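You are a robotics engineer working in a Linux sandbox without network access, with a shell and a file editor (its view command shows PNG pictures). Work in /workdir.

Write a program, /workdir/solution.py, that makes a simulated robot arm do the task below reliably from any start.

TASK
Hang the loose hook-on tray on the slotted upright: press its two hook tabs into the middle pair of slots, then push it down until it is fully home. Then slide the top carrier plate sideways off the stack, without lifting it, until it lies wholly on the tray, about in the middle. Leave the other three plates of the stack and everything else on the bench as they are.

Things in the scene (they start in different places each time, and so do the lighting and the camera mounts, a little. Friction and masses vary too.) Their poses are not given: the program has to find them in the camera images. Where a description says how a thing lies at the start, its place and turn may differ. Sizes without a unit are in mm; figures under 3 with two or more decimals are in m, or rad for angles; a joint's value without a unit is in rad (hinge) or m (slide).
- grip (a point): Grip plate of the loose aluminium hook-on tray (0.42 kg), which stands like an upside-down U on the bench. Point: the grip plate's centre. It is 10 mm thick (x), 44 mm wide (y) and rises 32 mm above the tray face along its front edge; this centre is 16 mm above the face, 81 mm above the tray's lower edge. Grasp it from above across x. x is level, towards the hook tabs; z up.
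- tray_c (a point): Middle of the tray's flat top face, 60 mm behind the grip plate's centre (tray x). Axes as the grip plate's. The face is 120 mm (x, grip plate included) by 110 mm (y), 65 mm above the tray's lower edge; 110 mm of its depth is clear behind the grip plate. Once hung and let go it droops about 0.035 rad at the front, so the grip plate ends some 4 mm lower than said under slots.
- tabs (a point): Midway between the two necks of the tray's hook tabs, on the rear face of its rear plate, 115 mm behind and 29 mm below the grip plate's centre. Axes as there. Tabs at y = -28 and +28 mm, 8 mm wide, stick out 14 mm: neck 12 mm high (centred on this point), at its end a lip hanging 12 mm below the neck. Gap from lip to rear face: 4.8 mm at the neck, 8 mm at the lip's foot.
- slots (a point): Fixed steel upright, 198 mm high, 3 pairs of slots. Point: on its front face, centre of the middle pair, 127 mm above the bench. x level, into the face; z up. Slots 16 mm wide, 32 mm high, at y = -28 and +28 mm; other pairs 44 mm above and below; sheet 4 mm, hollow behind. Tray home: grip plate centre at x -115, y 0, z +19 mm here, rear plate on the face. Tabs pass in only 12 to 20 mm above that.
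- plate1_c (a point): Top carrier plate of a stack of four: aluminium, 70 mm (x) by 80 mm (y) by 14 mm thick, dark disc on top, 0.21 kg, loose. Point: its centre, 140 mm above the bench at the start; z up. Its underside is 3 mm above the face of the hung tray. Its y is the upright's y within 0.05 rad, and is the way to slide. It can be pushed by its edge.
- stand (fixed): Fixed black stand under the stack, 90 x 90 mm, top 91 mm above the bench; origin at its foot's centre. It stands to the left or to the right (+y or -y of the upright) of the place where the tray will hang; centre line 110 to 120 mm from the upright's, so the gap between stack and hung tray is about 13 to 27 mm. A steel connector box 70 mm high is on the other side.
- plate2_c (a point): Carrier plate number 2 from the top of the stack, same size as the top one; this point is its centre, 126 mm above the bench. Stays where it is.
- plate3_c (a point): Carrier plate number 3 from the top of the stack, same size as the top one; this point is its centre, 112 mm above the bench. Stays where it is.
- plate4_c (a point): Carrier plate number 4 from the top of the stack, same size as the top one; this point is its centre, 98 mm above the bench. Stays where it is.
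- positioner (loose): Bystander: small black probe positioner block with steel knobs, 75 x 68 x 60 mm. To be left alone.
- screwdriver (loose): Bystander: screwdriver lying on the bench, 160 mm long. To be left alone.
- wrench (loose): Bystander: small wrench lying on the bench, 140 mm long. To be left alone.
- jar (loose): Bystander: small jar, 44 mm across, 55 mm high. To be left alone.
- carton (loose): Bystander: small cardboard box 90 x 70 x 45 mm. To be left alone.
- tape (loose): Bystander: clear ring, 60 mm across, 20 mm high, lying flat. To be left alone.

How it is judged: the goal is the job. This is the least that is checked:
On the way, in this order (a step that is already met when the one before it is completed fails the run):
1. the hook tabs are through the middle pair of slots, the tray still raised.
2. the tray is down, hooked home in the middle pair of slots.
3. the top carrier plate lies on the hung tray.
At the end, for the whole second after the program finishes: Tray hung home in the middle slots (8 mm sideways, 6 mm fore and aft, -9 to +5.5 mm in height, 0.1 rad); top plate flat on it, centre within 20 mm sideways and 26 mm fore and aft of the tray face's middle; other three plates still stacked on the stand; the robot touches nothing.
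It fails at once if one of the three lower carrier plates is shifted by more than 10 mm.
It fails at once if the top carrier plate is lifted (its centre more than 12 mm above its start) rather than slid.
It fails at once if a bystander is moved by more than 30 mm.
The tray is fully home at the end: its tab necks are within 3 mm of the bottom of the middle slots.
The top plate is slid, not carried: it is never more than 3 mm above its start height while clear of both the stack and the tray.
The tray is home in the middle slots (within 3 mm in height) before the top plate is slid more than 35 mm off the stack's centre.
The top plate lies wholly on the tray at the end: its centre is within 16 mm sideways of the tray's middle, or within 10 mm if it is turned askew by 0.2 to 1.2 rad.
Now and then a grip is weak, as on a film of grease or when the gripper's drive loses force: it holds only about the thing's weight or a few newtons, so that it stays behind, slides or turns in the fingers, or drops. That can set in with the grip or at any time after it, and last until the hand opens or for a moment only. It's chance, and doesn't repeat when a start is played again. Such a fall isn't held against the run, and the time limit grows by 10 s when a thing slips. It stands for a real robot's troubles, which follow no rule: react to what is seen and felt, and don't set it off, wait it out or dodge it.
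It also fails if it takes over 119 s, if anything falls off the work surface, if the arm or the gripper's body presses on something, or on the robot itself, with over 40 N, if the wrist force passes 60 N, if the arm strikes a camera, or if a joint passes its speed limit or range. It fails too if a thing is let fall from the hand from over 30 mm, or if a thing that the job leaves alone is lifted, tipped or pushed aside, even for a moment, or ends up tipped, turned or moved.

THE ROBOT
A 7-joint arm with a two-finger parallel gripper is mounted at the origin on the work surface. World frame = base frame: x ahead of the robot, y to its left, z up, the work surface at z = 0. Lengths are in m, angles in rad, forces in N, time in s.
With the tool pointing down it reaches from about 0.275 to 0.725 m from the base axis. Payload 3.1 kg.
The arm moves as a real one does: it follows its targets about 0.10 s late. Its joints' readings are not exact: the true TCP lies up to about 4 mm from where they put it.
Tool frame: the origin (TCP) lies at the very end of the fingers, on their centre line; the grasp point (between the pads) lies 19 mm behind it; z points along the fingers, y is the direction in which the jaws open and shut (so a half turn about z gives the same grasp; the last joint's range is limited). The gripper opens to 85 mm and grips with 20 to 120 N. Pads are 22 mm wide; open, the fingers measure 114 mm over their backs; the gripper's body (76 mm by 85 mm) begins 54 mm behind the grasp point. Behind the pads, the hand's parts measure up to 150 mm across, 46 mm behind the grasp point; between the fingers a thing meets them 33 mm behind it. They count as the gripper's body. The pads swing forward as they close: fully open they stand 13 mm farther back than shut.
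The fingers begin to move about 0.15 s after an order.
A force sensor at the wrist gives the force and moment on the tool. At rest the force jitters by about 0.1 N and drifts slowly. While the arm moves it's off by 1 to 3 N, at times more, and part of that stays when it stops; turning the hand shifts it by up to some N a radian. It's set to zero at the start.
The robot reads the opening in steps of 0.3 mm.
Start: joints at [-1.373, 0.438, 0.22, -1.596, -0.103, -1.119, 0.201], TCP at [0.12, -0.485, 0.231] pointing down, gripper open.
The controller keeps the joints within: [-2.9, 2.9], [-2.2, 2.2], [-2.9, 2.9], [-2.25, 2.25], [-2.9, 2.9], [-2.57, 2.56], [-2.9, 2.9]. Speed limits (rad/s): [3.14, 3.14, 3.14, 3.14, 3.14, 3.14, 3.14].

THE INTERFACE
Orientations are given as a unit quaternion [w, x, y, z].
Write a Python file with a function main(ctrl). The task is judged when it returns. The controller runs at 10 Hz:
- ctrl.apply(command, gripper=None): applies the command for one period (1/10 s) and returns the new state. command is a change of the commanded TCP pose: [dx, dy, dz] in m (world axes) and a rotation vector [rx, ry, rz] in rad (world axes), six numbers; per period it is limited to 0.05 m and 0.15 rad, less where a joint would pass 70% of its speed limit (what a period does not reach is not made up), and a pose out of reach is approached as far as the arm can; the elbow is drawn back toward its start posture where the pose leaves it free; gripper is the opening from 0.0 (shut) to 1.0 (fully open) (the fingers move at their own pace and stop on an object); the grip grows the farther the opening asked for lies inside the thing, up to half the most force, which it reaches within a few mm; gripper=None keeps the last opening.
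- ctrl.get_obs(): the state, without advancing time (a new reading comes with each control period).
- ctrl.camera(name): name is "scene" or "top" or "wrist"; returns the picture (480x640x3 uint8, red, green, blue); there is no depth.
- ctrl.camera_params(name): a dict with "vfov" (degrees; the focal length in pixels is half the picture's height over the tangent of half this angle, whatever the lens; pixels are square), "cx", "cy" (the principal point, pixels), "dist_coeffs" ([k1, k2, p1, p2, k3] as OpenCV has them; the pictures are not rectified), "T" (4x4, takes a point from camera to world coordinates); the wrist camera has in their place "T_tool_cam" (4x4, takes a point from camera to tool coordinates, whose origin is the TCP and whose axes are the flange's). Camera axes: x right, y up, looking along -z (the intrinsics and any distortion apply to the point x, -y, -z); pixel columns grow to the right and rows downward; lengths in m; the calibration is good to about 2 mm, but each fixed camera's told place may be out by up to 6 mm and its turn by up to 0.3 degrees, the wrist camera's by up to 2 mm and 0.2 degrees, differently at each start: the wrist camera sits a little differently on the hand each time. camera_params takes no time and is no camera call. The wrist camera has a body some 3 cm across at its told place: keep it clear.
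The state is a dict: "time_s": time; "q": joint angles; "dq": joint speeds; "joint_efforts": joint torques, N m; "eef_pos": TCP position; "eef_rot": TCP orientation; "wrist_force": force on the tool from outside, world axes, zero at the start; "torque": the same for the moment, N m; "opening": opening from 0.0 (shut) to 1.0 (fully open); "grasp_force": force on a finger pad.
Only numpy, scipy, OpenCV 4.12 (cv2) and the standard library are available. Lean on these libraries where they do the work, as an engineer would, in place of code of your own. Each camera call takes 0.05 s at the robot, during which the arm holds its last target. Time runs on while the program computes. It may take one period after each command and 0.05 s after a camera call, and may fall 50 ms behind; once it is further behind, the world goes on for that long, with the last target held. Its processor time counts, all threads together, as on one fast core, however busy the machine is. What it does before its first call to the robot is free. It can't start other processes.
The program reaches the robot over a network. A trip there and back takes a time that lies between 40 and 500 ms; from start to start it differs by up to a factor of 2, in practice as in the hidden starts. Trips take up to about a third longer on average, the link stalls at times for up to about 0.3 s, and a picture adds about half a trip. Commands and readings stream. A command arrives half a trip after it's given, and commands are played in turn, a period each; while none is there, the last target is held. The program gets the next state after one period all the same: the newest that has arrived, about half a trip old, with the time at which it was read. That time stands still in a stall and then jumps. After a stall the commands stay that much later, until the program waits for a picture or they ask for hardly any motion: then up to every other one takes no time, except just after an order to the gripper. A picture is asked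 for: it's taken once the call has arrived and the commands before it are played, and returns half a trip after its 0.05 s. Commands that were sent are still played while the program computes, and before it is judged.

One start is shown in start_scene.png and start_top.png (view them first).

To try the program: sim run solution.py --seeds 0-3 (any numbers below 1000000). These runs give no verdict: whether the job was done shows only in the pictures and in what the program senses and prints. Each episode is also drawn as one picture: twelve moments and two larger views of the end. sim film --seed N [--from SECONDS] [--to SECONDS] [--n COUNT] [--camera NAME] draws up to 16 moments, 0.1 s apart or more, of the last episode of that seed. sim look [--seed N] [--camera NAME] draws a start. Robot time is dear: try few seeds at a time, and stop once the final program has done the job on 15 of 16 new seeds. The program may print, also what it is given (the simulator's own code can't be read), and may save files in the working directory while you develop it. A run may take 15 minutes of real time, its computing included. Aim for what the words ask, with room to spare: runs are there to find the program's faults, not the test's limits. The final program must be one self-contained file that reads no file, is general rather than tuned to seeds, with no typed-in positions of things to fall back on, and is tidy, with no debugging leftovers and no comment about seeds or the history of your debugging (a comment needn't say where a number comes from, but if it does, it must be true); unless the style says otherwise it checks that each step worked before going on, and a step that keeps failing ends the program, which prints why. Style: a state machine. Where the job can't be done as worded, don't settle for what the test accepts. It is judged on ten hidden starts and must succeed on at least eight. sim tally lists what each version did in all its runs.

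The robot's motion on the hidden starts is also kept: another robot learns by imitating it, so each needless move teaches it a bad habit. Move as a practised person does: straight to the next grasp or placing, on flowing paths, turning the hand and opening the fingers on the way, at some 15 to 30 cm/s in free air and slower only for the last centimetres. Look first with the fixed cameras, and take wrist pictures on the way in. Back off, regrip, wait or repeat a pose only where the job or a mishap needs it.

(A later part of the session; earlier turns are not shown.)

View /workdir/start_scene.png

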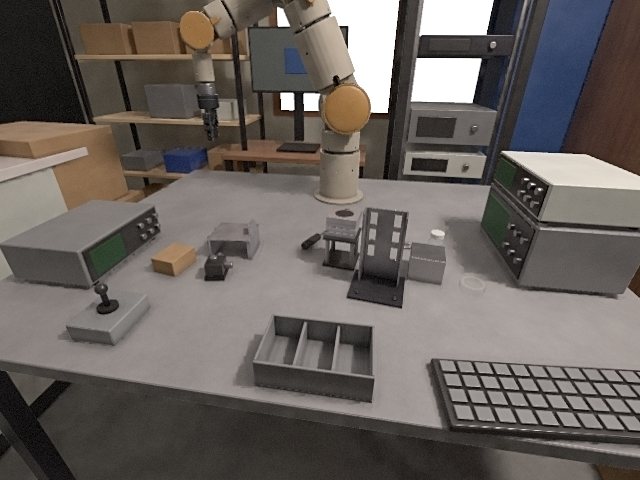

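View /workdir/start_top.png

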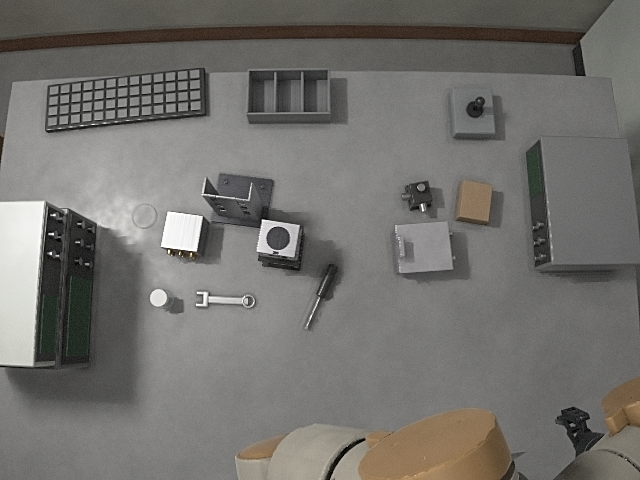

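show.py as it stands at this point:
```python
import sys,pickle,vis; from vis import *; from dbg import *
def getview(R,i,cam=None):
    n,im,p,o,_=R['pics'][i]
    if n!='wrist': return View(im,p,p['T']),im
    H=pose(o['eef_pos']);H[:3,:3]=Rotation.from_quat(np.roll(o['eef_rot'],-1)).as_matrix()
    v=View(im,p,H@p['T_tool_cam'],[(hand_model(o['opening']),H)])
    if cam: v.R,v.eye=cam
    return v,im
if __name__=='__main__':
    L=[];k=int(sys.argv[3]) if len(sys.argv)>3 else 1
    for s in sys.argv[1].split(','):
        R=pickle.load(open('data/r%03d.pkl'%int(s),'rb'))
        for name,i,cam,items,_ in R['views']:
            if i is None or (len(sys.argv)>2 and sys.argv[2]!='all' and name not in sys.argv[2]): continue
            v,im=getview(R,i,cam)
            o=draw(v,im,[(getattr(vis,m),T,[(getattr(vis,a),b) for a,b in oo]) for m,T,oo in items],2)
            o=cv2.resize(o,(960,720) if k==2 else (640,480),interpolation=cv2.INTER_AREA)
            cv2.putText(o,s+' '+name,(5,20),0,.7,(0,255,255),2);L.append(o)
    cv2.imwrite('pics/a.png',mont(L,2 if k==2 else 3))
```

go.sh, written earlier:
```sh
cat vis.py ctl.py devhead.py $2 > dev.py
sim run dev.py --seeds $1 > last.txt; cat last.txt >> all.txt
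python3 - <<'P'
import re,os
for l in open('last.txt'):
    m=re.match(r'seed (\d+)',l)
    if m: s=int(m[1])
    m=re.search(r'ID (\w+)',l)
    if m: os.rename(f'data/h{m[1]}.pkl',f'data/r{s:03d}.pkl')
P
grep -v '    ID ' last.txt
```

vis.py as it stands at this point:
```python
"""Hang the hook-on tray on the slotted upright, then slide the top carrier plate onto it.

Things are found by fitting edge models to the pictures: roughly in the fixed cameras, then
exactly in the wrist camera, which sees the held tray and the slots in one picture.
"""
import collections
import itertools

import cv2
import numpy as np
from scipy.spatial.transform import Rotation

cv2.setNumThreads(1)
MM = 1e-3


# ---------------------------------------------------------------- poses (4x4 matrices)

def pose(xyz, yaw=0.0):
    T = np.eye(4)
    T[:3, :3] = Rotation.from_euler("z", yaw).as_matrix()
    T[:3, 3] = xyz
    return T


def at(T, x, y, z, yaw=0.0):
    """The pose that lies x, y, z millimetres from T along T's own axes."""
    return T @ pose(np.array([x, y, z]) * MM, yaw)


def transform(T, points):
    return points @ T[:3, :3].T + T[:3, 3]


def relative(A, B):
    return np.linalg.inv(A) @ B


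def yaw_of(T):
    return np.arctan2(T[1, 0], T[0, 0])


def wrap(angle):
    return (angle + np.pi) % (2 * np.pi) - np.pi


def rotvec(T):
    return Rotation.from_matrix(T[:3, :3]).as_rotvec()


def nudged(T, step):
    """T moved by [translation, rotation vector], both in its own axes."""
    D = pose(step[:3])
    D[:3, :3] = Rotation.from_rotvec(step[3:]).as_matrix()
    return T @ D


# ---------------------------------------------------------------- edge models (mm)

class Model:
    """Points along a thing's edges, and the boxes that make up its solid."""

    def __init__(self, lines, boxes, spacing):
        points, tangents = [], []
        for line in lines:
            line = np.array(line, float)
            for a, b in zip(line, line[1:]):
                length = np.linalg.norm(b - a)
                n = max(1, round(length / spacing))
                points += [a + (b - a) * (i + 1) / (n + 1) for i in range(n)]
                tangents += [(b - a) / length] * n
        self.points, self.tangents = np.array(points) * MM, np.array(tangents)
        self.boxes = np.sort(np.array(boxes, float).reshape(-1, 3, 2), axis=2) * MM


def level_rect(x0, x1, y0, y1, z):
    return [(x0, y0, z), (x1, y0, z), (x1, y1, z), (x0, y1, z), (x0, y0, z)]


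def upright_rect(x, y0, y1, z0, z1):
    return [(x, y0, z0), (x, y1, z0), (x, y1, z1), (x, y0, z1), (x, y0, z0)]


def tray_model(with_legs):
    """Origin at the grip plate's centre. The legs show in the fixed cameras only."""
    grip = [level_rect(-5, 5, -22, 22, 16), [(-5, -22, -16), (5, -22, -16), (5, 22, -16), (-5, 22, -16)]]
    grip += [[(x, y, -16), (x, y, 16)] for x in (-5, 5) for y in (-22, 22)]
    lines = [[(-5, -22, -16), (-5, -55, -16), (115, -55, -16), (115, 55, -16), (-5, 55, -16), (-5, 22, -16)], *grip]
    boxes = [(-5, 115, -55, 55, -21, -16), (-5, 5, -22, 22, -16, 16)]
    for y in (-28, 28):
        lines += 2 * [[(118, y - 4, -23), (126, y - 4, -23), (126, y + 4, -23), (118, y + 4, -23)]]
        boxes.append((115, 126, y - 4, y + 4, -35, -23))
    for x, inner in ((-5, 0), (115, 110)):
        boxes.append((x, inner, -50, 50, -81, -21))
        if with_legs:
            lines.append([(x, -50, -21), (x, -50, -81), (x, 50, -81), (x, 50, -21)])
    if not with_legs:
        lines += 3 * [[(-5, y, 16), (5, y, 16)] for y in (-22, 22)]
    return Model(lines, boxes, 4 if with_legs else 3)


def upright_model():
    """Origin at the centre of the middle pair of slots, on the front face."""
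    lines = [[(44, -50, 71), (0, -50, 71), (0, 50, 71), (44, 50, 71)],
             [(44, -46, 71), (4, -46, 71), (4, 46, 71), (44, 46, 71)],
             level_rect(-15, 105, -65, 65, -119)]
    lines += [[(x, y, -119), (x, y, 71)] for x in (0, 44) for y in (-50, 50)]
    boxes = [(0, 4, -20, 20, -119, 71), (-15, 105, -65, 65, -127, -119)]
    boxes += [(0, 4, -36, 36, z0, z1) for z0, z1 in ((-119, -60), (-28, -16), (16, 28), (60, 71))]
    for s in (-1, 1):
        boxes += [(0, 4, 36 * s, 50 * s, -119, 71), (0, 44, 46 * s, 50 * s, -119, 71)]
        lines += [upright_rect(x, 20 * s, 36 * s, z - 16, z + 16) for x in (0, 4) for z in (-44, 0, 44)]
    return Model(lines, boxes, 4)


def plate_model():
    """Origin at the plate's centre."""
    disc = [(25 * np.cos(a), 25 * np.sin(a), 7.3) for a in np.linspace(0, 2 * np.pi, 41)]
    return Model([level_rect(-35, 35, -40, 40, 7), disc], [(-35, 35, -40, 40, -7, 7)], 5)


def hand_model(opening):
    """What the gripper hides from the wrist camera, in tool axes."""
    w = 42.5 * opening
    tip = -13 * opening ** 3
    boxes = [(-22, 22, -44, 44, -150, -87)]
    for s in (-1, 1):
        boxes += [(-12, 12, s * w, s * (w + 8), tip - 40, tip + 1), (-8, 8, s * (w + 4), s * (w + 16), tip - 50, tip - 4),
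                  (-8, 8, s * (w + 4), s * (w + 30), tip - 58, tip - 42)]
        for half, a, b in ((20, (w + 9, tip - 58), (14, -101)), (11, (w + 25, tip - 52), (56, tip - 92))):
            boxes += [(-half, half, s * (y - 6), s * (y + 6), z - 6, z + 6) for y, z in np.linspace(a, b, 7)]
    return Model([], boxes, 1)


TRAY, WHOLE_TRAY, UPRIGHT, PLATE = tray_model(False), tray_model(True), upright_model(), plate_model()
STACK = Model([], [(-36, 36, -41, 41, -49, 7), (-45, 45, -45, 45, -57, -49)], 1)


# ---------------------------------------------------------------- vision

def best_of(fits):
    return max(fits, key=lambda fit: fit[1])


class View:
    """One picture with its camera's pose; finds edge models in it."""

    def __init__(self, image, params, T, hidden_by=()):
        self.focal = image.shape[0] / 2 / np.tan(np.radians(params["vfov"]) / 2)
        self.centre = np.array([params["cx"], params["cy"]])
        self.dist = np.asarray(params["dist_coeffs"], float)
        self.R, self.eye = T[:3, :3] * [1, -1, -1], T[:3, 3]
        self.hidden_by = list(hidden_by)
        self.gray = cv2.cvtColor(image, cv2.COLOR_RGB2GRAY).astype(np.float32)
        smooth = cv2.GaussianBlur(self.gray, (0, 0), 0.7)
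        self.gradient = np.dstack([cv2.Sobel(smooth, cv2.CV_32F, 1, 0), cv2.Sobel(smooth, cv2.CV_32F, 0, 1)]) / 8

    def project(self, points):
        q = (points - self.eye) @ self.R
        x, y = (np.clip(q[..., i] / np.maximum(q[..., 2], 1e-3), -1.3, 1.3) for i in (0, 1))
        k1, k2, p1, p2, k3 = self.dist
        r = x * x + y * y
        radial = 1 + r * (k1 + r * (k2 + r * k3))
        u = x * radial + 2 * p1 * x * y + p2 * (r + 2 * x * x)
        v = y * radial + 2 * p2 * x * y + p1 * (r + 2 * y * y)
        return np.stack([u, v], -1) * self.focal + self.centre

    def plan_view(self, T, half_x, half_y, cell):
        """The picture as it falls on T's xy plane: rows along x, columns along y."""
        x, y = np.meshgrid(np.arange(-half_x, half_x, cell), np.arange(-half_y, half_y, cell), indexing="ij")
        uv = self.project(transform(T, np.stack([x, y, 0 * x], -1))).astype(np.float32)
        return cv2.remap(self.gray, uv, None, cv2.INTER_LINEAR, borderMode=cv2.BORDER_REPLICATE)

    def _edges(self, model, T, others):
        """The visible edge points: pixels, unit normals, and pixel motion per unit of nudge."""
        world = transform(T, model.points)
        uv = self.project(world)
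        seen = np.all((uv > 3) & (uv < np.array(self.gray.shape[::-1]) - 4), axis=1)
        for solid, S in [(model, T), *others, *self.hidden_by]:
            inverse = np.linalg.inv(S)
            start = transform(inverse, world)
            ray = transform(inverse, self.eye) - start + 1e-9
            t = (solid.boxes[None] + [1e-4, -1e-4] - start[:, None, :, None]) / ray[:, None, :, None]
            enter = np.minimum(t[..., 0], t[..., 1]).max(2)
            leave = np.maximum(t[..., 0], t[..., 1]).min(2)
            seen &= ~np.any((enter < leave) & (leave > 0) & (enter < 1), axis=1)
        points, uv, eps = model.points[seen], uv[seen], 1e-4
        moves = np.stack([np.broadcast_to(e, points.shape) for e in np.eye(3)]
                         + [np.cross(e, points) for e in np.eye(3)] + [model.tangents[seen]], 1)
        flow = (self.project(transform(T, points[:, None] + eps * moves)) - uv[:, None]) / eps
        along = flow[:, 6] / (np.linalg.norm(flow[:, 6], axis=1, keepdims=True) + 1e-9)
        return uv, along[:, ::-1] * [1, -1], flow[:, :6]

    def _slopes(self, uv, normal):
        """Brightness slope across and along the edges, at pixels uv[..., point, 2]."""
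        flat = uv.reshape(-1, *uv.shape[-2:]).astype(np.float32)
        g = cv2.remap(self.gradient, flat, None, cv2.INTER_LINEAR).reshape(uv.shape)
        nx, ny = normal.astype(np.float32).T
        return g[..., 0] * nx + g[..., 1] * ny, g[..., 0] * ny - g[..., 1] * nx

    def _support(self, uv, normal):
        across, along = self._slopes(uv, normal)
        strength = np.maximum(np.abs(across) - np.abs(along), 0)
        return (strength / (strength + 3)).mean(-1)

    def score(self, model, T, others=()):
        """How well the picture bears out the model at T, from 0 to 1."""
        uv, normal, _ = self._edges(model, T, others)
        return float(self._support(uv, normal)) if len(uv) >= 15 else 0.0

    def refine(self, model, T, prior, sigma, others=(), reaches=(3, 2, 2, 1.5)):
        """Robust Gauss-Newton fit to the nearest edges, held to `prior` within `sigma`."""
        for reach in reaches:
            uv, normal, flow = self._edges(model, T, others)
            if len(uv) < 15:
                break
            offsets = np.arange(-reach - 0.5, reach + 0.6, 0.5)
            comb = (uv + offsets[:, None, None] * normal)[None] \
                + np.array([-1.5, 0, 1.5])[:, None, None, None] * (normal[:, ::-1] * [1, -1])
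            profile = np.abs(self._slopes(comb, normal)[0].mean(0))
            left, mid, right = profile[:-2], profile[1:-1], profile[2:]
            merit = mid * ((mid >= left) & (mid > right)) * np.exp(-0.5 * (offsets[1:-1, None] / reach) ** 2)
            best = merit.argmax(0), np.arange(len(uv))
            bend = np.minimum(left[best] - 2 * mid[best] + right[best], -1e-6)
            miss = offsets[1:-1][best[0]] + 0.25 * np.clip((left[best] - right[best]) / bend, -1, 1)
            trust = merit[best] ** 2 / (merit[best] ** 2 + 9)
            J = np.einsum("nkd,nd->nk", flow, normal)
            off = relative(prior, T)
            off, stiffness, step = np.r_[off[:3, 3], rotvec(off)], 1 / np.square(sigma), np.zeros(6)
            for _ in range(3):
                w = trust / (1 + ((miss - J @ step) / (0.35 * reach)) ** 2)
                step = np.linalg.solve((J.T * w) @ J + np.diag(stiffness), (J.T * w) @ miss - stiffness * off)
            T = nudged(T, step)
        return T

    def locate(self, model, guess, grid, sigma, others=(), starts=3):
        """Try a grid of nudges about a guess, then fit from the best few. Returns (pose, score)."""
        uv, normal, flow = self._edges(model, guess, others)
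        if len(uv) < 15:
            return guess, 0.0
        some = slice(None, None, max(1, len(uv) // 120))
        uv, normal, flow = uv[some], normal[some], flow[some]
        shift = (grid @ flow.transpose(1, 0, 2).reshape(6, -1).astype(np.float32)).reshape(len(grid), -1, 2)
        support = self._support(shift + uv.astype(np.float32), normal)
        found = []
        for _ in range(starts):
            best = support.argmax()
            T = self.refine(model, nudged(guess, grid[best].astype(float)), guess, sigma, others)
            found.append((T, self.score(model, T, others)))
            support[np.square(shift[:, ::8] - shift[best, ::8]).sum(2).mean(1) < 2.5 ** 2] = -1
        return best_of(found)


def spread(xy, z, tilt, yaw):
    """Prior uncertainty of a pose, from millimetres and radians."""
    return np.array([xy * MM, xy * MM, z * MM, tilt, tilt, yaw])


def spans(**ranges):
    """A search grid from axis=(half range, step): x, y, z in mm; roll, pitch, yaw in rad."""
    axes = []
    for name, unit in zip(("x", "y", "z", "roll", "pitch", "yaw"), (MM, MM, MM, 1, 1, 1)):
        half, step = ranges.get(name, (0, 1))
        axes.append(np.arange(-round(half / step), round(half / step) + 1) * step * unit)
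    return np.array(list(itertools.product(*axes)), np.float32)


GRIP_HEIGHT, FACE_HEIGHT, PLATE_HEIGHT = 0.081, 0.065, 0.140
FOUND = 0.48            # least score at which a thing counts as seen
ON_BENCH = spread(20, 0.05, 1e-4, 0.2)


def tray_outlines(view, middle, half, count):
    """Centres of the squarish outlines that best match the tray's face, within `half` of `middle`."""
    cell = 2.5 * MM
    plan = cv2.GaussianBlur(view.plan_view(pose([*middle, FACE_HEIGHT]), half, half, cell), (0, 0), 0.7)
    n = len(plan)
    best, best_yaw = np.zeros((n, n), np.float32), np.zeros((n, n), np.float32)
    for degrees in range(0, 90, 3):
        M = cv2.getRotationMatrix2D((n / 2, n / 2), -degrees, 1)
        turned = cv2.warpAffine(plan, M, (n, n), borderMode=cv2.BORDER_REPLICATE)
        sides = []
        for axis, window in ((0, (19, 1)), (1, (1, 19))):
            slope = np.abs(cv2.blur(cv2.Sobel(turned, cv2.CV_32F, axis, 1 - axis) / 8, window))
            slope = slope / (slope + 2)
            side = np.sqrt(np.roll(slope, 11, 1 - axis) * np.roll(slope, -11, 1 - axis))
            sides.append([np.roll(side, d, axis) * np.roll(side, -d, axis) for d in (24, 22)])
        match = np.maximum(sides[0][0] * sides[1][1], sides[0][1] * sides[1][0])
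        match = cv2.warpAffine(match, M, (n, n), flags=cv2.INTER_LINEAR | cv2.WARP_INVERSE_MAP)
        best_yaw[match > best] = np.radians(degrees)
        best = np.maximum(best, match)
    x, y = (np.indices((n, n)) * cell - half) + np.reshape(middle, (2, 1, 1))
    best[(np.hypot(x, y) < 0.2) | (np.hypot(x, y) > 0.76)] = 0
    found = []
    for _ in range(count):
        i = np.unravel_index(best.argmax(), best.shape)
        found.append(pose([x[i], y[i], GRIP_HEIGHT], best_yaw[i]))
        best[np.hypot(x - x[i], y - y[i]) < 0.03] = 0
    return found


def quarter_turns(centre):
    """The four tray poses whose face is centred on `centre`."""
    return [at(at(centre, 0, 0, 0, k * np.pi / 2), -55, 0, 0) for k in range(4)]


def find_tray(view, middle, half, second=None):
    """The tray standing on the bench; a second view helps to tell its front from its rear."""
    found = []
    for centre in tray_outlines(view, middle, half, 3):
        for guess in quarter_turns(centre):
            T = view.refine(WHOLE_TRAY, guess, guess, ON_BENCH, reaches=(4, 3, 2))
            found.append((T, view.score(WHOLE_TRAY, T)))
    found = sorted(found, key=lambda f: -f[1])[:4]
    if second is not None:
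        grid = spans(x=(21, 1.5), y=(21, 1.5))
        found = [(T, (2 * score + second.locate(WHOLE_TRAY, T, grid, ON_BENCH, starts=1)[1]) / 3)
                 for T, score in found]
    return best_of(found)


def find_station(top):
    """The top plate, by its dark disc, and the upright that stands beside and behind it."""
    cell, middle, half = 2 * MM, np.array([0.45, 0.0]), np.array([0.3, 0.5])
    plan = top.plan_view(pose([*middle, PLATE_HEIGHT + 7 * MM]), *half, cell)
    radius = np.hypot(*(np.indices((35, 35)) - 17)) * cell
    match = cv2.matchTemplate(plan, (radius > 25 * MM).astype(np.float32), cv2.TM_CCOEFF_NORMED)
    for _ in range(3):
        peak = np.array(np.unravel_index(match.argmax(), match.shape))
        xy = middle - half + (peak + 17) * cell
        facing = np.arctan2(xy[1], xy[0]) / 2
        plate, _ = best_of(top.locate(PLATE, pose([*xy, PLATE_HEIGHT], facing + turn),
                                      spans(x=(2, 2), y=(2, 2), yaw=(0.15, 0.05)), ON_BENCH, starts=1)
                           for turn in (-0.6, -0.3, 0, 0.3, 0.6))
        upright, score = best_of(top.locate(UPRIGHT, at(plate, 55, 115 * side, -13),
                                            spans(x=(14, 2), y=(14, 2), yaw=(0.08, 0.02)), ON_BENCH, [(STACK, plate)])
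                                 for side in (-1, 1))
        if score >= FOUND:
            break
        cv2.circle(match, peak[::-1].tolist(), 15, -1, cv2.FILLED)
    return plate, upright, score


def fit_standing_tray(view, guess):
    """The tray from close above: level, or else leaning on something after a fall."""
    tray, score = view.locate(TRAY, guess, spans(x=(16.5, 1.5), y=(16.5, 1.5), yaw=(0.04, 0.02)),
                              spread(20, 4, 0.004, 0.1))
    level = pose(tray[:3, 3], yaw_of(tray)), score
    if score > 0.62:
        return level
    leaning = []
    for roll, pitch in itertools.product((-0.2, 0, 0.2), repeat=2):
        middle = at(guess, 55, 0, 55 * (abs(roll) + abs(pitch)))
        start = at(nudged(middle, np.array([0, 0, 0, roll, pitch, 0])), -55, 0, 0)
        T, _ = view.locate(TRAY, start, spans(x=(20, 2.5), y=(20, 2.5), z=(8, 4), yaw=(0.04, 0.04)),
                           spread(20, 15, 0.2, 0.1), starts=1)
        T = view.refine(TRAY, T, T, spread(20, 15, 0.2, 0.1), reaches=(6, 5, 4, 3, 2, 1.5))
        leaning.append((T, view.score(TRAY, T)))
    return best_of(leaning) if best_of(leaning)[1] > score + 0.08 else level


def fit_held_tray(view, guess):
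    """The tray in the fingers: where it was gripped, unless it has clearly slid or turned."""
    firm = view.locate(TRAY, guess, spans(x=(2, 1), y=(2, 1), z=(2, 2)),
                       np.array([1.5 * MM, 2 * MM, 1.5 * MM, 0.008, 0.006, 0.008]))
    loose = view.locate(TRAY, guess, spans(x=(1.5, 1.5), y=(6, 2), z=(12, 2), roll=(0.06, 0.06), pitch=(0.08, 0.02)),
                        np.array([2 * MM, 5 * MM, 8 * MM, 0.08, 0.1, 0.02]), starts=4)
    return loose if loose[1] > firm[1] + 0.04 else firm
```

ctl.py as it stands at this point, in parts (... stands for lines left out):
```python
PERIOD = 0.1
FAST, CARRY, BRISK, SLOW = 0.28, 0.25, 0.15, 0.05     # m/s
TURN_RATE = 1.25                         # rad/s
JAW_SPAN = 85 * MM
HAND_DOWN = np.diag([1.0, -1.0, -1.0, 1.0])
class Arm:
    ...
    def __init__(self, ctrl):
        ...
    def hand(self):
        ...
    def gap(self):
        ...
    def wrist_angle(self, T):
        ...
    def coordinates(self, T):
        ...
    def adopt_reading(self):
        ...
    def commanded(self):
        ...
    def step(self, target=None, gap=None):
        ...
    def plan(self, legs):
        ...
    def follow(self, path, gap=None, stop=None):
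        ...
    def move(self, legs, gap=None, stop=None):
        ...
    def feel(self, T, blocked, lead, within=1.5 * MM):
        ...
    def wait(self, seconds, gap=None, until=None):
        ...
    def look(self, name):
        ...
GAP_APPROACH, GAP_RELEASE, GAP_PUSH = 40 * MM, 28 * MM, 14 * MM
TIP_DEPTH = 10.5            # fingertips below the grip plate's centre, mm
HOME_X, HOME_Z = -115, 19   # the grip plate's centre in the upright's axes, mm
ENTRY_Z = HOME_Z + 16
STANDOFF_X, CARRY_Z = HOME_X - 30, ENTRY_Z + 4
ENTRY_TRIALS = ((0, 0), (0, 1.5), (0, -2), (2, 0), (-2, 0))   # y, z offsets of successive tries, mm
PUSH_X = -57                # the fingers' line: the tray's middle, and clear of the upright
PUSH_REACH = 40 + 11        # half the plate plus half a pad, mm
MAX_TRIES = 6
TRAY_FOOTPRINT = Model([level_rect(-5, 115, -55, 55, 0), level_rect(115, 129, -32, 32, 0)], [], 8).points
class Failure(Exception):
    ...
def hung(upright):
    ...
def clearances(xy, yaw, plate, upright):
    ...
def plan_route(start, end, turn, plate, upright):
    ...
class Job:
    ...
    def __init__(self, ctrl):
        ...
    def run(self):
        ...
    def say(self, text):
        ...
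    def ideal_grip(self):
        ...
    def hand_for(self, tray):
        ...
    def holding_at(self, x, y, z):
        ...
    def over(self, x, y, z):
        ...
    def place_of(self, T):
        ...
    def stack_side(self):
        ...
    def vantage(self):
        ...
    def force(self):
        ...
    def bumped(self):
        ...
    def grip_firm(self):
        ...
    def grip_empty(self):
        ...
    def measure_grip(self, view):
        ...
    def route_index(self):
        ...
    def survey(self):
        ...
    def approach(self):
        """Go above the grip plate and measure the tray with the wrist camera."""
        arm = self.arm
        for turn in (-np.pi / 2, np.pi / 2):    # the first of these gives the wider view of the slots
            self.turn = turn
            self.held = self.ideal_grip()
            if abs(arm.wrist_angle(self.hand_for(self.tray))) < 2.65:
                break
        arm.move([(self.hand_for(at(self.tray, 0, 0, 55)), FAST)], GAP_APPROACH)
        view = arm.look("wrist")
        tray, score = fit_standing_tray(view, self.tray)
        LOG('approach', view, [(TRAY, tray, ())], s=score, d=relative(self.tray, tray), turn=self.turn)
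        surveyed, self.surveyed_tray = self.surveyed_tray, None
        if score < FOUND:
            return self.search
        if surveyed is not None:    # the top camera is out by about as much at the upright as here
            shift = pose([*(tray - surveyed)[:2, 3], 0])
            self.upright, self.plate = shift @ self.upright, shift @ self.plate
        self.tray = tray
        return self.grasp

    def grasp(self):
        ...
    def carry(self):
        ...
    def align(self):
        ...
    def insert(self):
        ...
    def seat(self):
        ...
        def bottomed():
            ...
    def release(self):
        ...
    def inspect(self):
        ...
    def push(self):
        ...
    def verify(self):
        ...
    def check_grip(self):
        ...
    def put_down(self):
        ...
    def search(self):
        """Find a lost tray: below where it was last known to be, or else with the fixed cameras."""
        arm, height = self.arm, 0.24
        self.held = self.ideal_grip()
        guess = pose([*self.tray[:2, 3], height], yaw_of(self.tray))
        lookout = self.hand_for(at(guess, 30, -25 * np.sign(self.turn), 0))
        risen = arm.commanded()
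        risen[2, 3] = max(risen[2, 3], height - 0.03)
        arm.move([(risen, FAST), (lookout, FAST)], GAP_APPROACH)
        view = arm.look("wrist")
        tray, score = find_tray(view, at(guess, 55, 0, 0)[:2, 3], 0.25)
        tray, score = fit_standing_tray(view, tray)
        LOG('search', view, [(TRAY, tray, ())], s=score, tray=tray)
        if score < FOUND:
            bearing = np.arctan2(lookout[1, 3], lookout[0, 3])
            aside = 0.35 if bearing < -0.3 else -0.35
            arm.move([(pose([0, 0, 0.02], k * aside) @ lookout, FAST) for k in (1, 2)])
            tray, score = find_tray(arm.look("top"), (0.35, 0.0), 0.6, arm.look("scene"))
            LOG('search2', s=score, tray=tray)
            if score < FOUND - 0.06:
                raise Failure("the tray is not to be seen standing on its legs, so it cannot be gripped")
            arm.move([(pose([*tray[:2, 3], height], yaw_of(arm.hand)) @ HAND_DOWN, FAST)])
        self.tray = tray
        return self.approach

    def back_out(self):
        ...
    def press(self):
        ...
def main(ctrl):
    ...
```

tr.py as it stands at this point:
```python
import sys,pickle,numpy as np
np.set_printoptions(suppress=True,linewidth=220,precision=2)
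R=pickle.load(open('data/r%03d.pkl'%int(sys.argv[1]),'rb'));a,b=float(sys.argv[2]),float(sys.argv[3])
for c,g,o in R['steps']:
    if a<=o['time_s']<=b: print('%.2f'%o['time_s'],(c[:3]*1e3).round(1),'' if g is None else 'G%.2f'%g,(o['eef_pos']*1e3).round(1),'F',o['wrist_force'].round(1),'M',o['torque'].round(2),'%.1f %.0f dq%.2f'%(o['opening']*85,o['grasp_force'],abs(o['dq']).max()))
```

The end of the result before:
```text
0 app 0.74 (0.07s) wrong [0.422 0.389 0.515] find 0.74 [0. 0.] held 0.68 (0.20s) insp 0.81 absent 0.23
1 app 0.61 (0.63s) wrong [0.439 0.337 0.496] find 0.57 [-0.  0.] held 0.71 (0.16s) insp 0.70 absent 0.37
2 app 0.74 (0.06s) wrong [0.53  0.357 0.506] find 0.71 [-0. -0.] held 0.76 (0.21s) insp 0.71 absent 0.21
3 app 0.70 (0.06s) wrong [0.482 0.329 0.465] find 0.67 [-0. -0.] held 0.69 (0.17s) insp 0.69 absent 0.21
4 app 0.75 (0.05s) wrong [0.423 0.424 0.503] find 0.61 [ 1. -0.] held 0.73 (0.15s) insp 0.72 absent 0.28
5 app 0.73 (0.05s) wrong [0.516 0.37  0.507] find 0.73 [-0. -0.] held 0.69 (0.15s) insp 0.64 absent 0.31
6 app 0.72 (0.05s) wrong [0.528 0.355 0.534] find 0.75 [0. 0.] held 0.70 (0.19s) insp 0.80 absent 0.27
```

```bash
cd /workdir; python3 - <<'E'
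s=open('vis.py').read()
a=s.index('def fit_standing_tray');b=s.index('    leaning = []')
s=s[:a]+'''def fit_standing_tray(view, guess):
    """The tray from close above: as guessed, else turned another way, else leaning after a fall."""
    fits = []
    for start in quarter_turns(at(guess, 55, 0, 0)):
        tray, score = view.locate(TRAY, start, spans(x=(16.5, 1.5), y=(16.5, 1.5), yaw=(0.04, 0.02)),
                                  spread(20, 4, 0.004, 0.1))
        fits.append((pose(tray[:3, 3], yaw_of(tray)), score))
        if score > 0.62:
            break
    level = guess, score = best_of(fits)
    if score > 0.58:
        return level
'''+s[b:]
open('vis.py','w').write(s)
s=open('ctl.py').read()
s=s.replace("shift = pose([*(tray - surveyed)[:2, 3], 0])","shift = pose([*(at(tray, 55, 0, 0) - at(surveyed, 55, 0, 0))[:2, 3], 0])")
s=s.replace('''        self.tray = tray
        return self.grasp''','''        far = np.linalg.norm((tray - self.tray)[:3, 3]) > 25 * MM
        self.tray = tray
        return self.approach if far else self.grasp''')
open('ctl.py','w').write(s)
E
cat > chk.py <<'E'
# independent end check from the top camera + push clearance from the log
from show import *
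np.set_printoptions(suppress=True,precision=1)
for s in sys.argv[1].split(','):
    R=pickle.load(open('data/r%03d.pkl'%int(s),'rb'))
    v0,_=getview(R,0);v1,_=getview(R,len(R['pics'])-1)
    P,U,_=find_station(v0)
    P2,s2=v1.locate(PLATE,at(P,0,0,-14),spans(x=(14,2),y=(14,2),yaw=(.1,.05)),ON_BENCH)
    out='%s plate2 vs start of plate1 %s s=%.2f'%(s,relative(P,P2)[:2,3]*1e3,s2)
    ins=[x for x in R['views'] if x[0]=='inspect']
    if ins:
        v=ins[-1];U=v[3][1][1];P=v[3][2][1];n=R['pics'][v[1]][4]
        p=np.array([o['eef_pos'] for c,g,o in R['steps'][n:]]);z=(p[:,2]-P[2,3])*1e3
        F=np.array([o['wrist_force'] for c,g,o in R['steps'][n:]]);out+=' push zmin %.1f (abs %.1f) Fmax %.1f'%(z.min(),p[:,2].min()*1e3,np.linalg.norm(F,axis=1).max())
    print(out)
E
bash go.sh 7-14 | grep -v drawn | cut -c1-260; python3 chk.py 7,8,9,10,11,12,13,14
```

```text
seed 7: ran (24.11 s, 1.16 s of it while the program computed)
  peaks (forces smoothed over 0.04 s; joint_speed as a share of its limit): {'wrist_N': 22.04, 'joint_speed': 0.49}
  printed:
      0.0 s  survey
         survey tray=[ 424.5 -282.3   81. ][ 0.     0.    -1.153] U=[552.7 238.2 127. ][-0.    -0.    -0.103] P=[ -52.3 -115.4   13. ][0.    0.    0.009] s=[0.626 0.663]
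      0.9 s  approach
         approach s=0.721 d=[ 1.9  8.9 -0.7][ 0.    -0.     0.001] turn=-1.571
      3.8 s  grasp
         route pen=-0.0 enough=0.013 n=82
      5.5 s  carry
      9.4 s  align
         held s=0.712 slip=[ 1.8 -2.  -2.7][0.017 0.004 0.005] gap=0.009 f=65.266
         align s=0.671 d=[-4.5  5.   0.2][0.007 0.002 0.013]
     10.1 s  insert
         insert f=[-0.088  0.07  -0.078] at=[-119.32    -0.047   34.839]
     12.8 s  seat
         seat f=[-7.805  1.572 14.266] at=[-116.827    0.417   16.893]
     15.4 s  release
     16.5 s  inspect
         inspect s=[0.668 0.899 0.695] dU=[-0.2 -0.3 -0.6][ 0.003  0.001 -0.002] tabs=[ -1.6  -0.6 -10.2][-0.013 -0.036 -0.009] P=[ -53.  -115.9   13.3][-0.003 -0.     0.006] PUz=[138.96  126.684]
     17.2 s  the necks are seen -0.3 mm from home
     17.2 s  push
     21.3 s  verify
         verify s=[0.857 0.672] P=[ 1.5  0.7 -0.2][-0.002 -0.005  0.01 ] tabs=[ -2.3  -0.  -11. ][-0.017 -0.038 -0.006]
     22.0 s  the plate is +1.5 mm (x), +0.7 mm (y) from the tray's middle, turned +0.01 rad
     22.0 s  done
seed 8: ran (25.95 s, 1.02 s of it while the program computed)
  peaks (forces smoothed over 0.04 s; joint_speed as a share of its limit): {'wrist_N': 20.45, 'joint_speed': 0.33}
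  printed:
      0.0 s  survey
         survey tray=[ 419.4 -412.    81. ][0.    0.    0.871] U=[593.9  82.8 127. ][-0.     0.     0.121] P=[-53.1 113.4  13. ][ 0.    -0.     0.011] s=[0.648 0.688]
      1.4 s  approach
         approach s=0.731 d=[5.  1.2 0.3][-0. -0. -0.] turn=-1.571
      4.7 s  grasp
         route pen=-0.0 enough=0.013 n=1
      6.6 s  carry
      9.7 s  align
         held s=0.753 slip=[ 2.  -1.2 -0. ][-0.004  0.004 -0.001] gap=0.009 f=59.25
         align s=0.557 d=[0.9 3.9 0.6][-0.     0.001  0.018]
     10.7 s  insert
         insert f=[ 0.267 -0.166  0.028] at=[-119.27     0.025   35.022]
     13.5 s  seat
         seat f=[-4.401  2.017 11.773] at=[-116.535   -0.459   16.754]
     16.7 s  release
     18.0 s  inspect
         inspect s=[0.685 0.884 0.75 ] dU=[-1.   0.3  0.2][-0.    -0.001  0.007] tabs=[ -1.6  -0.4 -10.9][ 0.02  -0.058 -0.008] P=[-51.  114.8  11.3][ 0.     0.001 -0.006] PUz=[138.923 127.755]
     19.0 s  the necks are seen -0.1 mm from home
     19.0 s  push
     22.5 s  verify
         verify s=[0.866 0.715] P=[ 0.1  3.7 -1.4][0.007 0.001 0.009] tabs=[-0.8 -0.  -9.4][ 0.008 -0.052 -0.009]
     23.5 s  the plate is +0.1 mm (x), +3.7 mm (y) from the tray's middle, turned +0.01 rad
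     23.5 s  done
seed 9: ran (24.57 s, 1.1 s of it while the program computed)
  peaks (forces smoothed over 0.04 s; joint_speed as a share of its limit): {'wrist_N': 18.76, 'joint_speed': 0.45}
  printed:
      0.0 s  survey
         survey tray=[ 431.1 -191.2   81. ][ 0.     0.    -1.054] U=[694.8 125.5 127. ][-0.     0.     0.148] P=[-48.  121.6  13. ][ 0.    -0.     0.005] s=[0.685 0.662]
      1.2 s  approach
         approach s=0.659 d=[ 1.6 -0.4 -2.2][-0.    -0.     0.001] turn=-1.571
      4.3 s  grasp
         route pen=-0.0 enough=0.013 n=1
      6.2 s  carry
      8.7 s  align
         held s=0.676 slip=[ 0.5 -0.9  3.7][-0.005  0.001 -0.006] gap=0.009 f=60.133
         align s=0.59 d=[-5.2  5.6  1.2][ 0.     0.    -0.017]
      9.6 s  insert
         insert f=[ 0.048  0.367 -0.164] at=[-118.591    0.297   34.816]
     12.4 s  seat
         seat f=[-0.398  1.028 11.117] at=[-116.503    0.555   15.296]
     15.6 s  release
     17.0 s  inspect
         inspect s=[0.635 0.854 0.577] dU=[ 0.3  0.3 -0.2][ 0.001 -0.001  0.002] tabs=[ -1.9   0.2 -11. ][ 0.007 -0.04  -0.003] P=[-50.8 120.8  10.9][-0.     0.001  0.018] PUz=[138.937 127.966]
     17.8 s  the necks are seen +0.0 mm from home
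     17.8 s  push
     21.4 s  verify
         verify s=[0.755 0.635] P=[ 0.6  2.4 -1.6][0.013 0.018 0.005] tabs=[-2.2  0.2 -9.3][-0.008 -0.057 -0.003]
     22.3 s  the plate is +0.6 mm (x), +2.4 mm (y) from the tray's middle, turned +0.01 rad
     22.3 s  done
seed 10: ran (24.17 s, 1.33 s of it while the program computed)
  peaks (forces smoothed over 0.04 s; joint_speed as a share of its limit): {'wrist_N': 32.32, 'joint_speed': 0.37}
  printed:
      0.0 s  survey
         survey tray=[ 409.3 -185.8   81. ][ 0.    0.   -0.56] U=[672.1  55.1 127. ][ 0.     0.    -0.137] P=[ -56.4 -110.7   13. ][-0.    -0.    -0.006] s=[0.606 0.644]
      1.1 s  approach
         approach s=0.615 d=[ 6.4  4.1 -2. ][-0.    -0.     0.015] turn=-1.571
      4.2 s  grasp
         route pen=-0.0 enough=0.013 n=28
      6.2 s  carry
      8.9 s  align
         held s=0.699 slip=[2.4 0.  0.6][0.003 0.002 0.003] gap=0.009 f=58.591
         align s=0.597 d=[-2.8  6.6 -0.3][ 0.001 -0.001  0.013]
      9.7 s  insert
         insert f=[ 0.424 -0.857  0.591] at=[-118.814   -1.001   34.908]
     12.2 s  seat
         seat f=[-14.525   2.216  15.213] at=[-116.415   -3.816   17.966]
     15.1 s  release
     16.2 s  inspect
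         inspect s=[0.582 0.898 0.786] dU=[-0.8 -3.2 -1. ][ 0.    -0.002 -0.004] tabs=[-2.1 -4.3 -9.6][-0.005 -0.055 -0.013] P=[ -57.1 -111.6   11.5][-0.     0.002 -0.01 ] PUz=[136.794 125.646]
     17.1 s  the necks are seen +1.2 mm from home
     17.1 s  push
     21.1 s  verify
         verify s=[0.863 0.744] P=[-1.5 -0.6 -0.5][0.002 0.012 0.016] tabs=[-1.7 -1.4 -8.1][-0.012 -0.064 -0.008]
     21.9 s  the plate is -1.5 mm (x), -0.6 mm (y) from the tray's middle, turned +0.02 rad
     21.9 s  done
seed 11: ran (25.11 s, 0.96 s of it while the program computed)
  peaks (forces smoothed over 0.04 s; joint_speed as a share of its limit): {'wrist_N': 22.77, 'joint_speed': 0.28}
  printed:
      0.0 s  survey
         survey tray=[ 296.3 -378.8   81. ][ 0.     0.    -0.002] U=[546.1 -18.1 127. ][-0.     0.    -0.197] P=[-59.7 117.3  13. ][ 0.    -0.     0.032] s=[0.625 0.739]
      1.4 s  approach
         approach s=0.653 d=[ 9.   3.8 -3.6][-0. -0. -0.] turn=-1.571
      3.9 s  grasp
         route pen=-0.0 enough=0.013 n=1
      5.8 s  carry
      8.7 s  align
         held s=0.705 slip=[ 0.7 -0.2 -4.5][ 0.011  0.007 -0.001] gap=0.009 f=65.569
         align s=0.612 d=[ 0.6  1.5 -0.6][0.    0.001 0.015]
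      9.7 s  insert
         insert f=[ 0.269 -0.008 -0.224] at=[-118.734   -0.176   34.942]
     12.6 s  seat
         seat f=[-5.643  1.463 13.239] at=[-117.024   -0.299   16.117]
     15.8 s  release
     17.1 s  inspect
         inspect s=[0.713 0.803 0.806] dU=[-0.9  1.   0.2][ 0.001 -0.001  0.   ] tabs=[ -1.6  -1.4 -10.3][ 0.005 -0.054  0.   ] P=[-57.8 119.2  11.2][-0.002  0.001  0.016] PUz=[137.904 126.544]
     18.1 s  the necks are seen +0.6 mm from home
     18.1 s  push
     21.6 s  verify
         verify s=[0.869 0.708] P=[-0.7  4.9 -0.2][0.    0.012 0.002] tabs=[ -2.2  -1.8 -10.3][ 0.001 -0.059 -0.003]
     22.6 s  the plate is -0.7 mm (x), +4.9 mm (y) from the tray's middle, turned +0.00 rad
     22.6 s  done
seed 12: ran (23.97 s, 1.03 s of it while the program computed)
  peaks (forces smoothed over 0.04 s; joint_speed as a share of its limit): {'wrist_N': 18.74, 'joint_speed': 0.29}
  printed:
      0.0 s  survey
         survey tray=[ 427.3 -210.    81. ][ 0.    -0.    -0.068] U=[583.1 236.3 127. ][ 0.    -0.    -0.129] P=[ -48.9 -110.6   13. ][-0.     0.    -0.005] s=[0.636 0.663]
      1.0 s  approach
         approach s=0.718 d=[ 5.2 -3.8  0. ][-0.    0.    0.01] turn=-1.571
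      4.0 s  grasp
         route pen=-0.0 enough=0.013 n=82
      5.8 s  carry
      9.4 s  align
         held s=0.754 slip=[1.6 1.6 0.9][0.002 0.006 0.001] gap=0.009 f=58.582
         align s=0.663 d=[-4.1  5.2  1.8][0.005 0.    0.013]
     10.1 s  insert
         insert f=[-0.041  0.085  0.203] at=[-118.499    0.053   34.988]
     12.5 s  seat
         seat f=[-5.896  0.701 12.383] at=[-116.469    0.567   16.131]
     15.3 s  release
     16.4 s  inspect
         inspect s=[0.629 0.896 0.659] dU=[ 0.1 -0.8 -1.2][ 0.001 -0.    -0.003] tabs=[ -1.8   0.8 -11.1][ 0.011 -0.037 -0.003] P=[ -49.6 -111.3   12.5][-0.001  0.    -0.002] PUz=[139.462 127.629]
     17.1 s  the necks are seen -0.8 mm from home
     17.1 s  push
     21.1 s  verify
         verify s=[0.836 0.656] P=[ 1.5 -0.2 -1.2][0.009 0.006 0.003] tabs=[ -2.3   0.4 -11.9][ 0.004 -0.037 -0.004]
     21.8 s  the plate is +1.5 mm (x), -0.2 mm (y) from the tray's middle, turned +0.00 rad
     21.8 s  done
seed 13: ran (25.62 s, 0.98 s of it while the program computed)
  peaks (forces smoothed over 0.04 s; joint_speed as a share of its limit): {'wrist_N': 20.61, 'joint_speed': 0.52}
  printed:
      0.0 s  survey
         survey tray=[ 482.5 -420.3   81. ][ 0.    -0.     1.945] U=[586.6  82.4 127. ][-0.    -0.    -0.082] P=[ -49.9 -111.5   13. ][0.    0.    0.018] s=[0.61 0.67]
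      1.2 s  approach
         approach s=0.723 d=[-1.9  5.1 -1.3][0.    0.    0.001] turn=-1.571
      4.3 s  grasp
         route pen=-0.0 enough=0.013 n=45
      6.1 s  carry
      9.9 s  align
         held s=0.72 slip=[-0.  -2.2  1.4][-0.017  0.001 -0.003] gap=0.009 f=59.088
         align s=0.579 d=[1.9 6.  0.2][0.    0.001 0.002]
     10.8 s  insert
         insert f=[-0.481 -0.095  0.347] at=[-119.169   -0.386   35.49 ]
     13.5 s  seat
         seat f=[-4.879  1.48  10.06 ] at=[-116.962   -0.602   18.099]
     16.2 s  release
     17.3 s  inspect
         inspect s=[0.574 0.823 0.699] dU=[-0.9 -0.5  0.2][ 0.002  0.    -0.002] tabs=[-2.2 -1.2 -9.6][-0.009 -0.047 -0.01 ] P=[ -49.6 -112.1   13. ][-0.002  0.     0.023] PUz=[140.199 127.388]
     18.1 s  the necks are seen +0.4 mm from home
     18.1 s  push
     22.2 s  verify
         verify s=[0.766 0.667] P=[ 0.8  1.6 -1. ][-0.009  0.01  -0.011] tabs=[-2.  -1.7 -9.3][ 0.001 -0.053 -0.005]
     23.1 s  the plate is +0.8 mm (x), +1.6 mm (y) from the tray's middle, turned -0.01 rad
     23.1 s  done
seed 14: ran (25.33 s, 1.19 s of it while the program computed)
  peaks (forces smoothed over 0.04 s; joint_speed as a share of its limit): {'wrist_N': 17.2, 'joint_speed': 0.49}
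  printed:
      0.0 s  survey
         survey tray=[ 571.7 -332.9   81. ][ 0.    -0.     2.856] U=[588.  141.9 127. ][0.    0.    0.162] P=[-56.2 114.   13. ][-0.    -0.    -0.031] s=[0.621 0.704]
      0.9 s  approach
         approach s=0.609 d=[-2.4  5.4 -0.3][0.    0.    0.007] turn=-1.571
      5.2 s  grasp
         route pen=-0.0 enough=0.013 n=1
      7.0 s  carry
     10.6 s  align
         held s=0.655 slip=[ 0.8 -1.9  0.3][-0.004  0.005 -0.001] gap=0.009 f=59.147
         align s=0.613 d=[4.9 2.4 0.2][-0.001 -0.     0.   ]
     11.3 s  insert
         insert f=[0.166 0.272 0.301] at=[-119.252   -0.85    35.219]
     13.9 s  seat
         seat f=[-3.621  1.92  11.376] at=[-116.944   -1.724   17.022]
     17.0 s  release
     18.3 s  inspect
         inspect s=[0.637 0.852 0.635] dU=[-1.6  3.3 -0.1][ 0.004 -0.001  0.007] tabs=[ -1.8  -3.9 -11.9][ 0.002 -0.048 -0.003] P=[-55.1 115.4  10.3][-0.003  0.001 -0.023] PUz=[137.516 127.036]
     19.0 s  the necks are seen -0.5 mm from home
     19.0 s  push
     22.6 s  verify
         verify s=[0.851 0.604] P=[ 2.1  5.2 -1.3][-0.003  0.018  0.002] tabs=[-1.7 -4.4 -8.4][-0.001 -0.062 -0.005]
     23.3 s  the plate is +2.1 mm (x), +5.2 mm (y) from the tray's middle, turned +0.00 rad
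     23.3 s  done
8 run
7 plate2 vs start of plate1 [-1.6  0.5] s=0.95 push zmin -2.4 (abs 136.6) Fmax 1.6
8 plate2 vs start of plate1 [-3.5 11.5] s=0.32 push zmin -1.5 (abs 137.4) Fmax 2.7
9 plate2 vs start of plate1 [2.1 1.2] s=0.32 push zmin -1.5 (abs 137.4) Fmax 2.4
10 plate2 vs start of plate1 [2.1 0.5] s=0.92 push zmin -2.3 (abs 134.5) Fmax 2.4
11 plate2 vs start of plate1 [-16.8  -2.7] s=0.39 push zmin -0.8 (abs 137.1) Fmax 1.8
12 plate2 vs start of plate1 [-0.1  0.9] s=0.92 push zmin -2.3 (abs 137.2) Fmax 2.0
13 plate2 vs start of plate1 [-1.   3.6] s=0.89 push zmin -2.1 (abs 138.1) Fmax 2.0
14 plate2 vs start of plate1 [-1.8 -7.4] s=0.32 push zmin -0.9 (abs 136.6) Fmax 2.6
```

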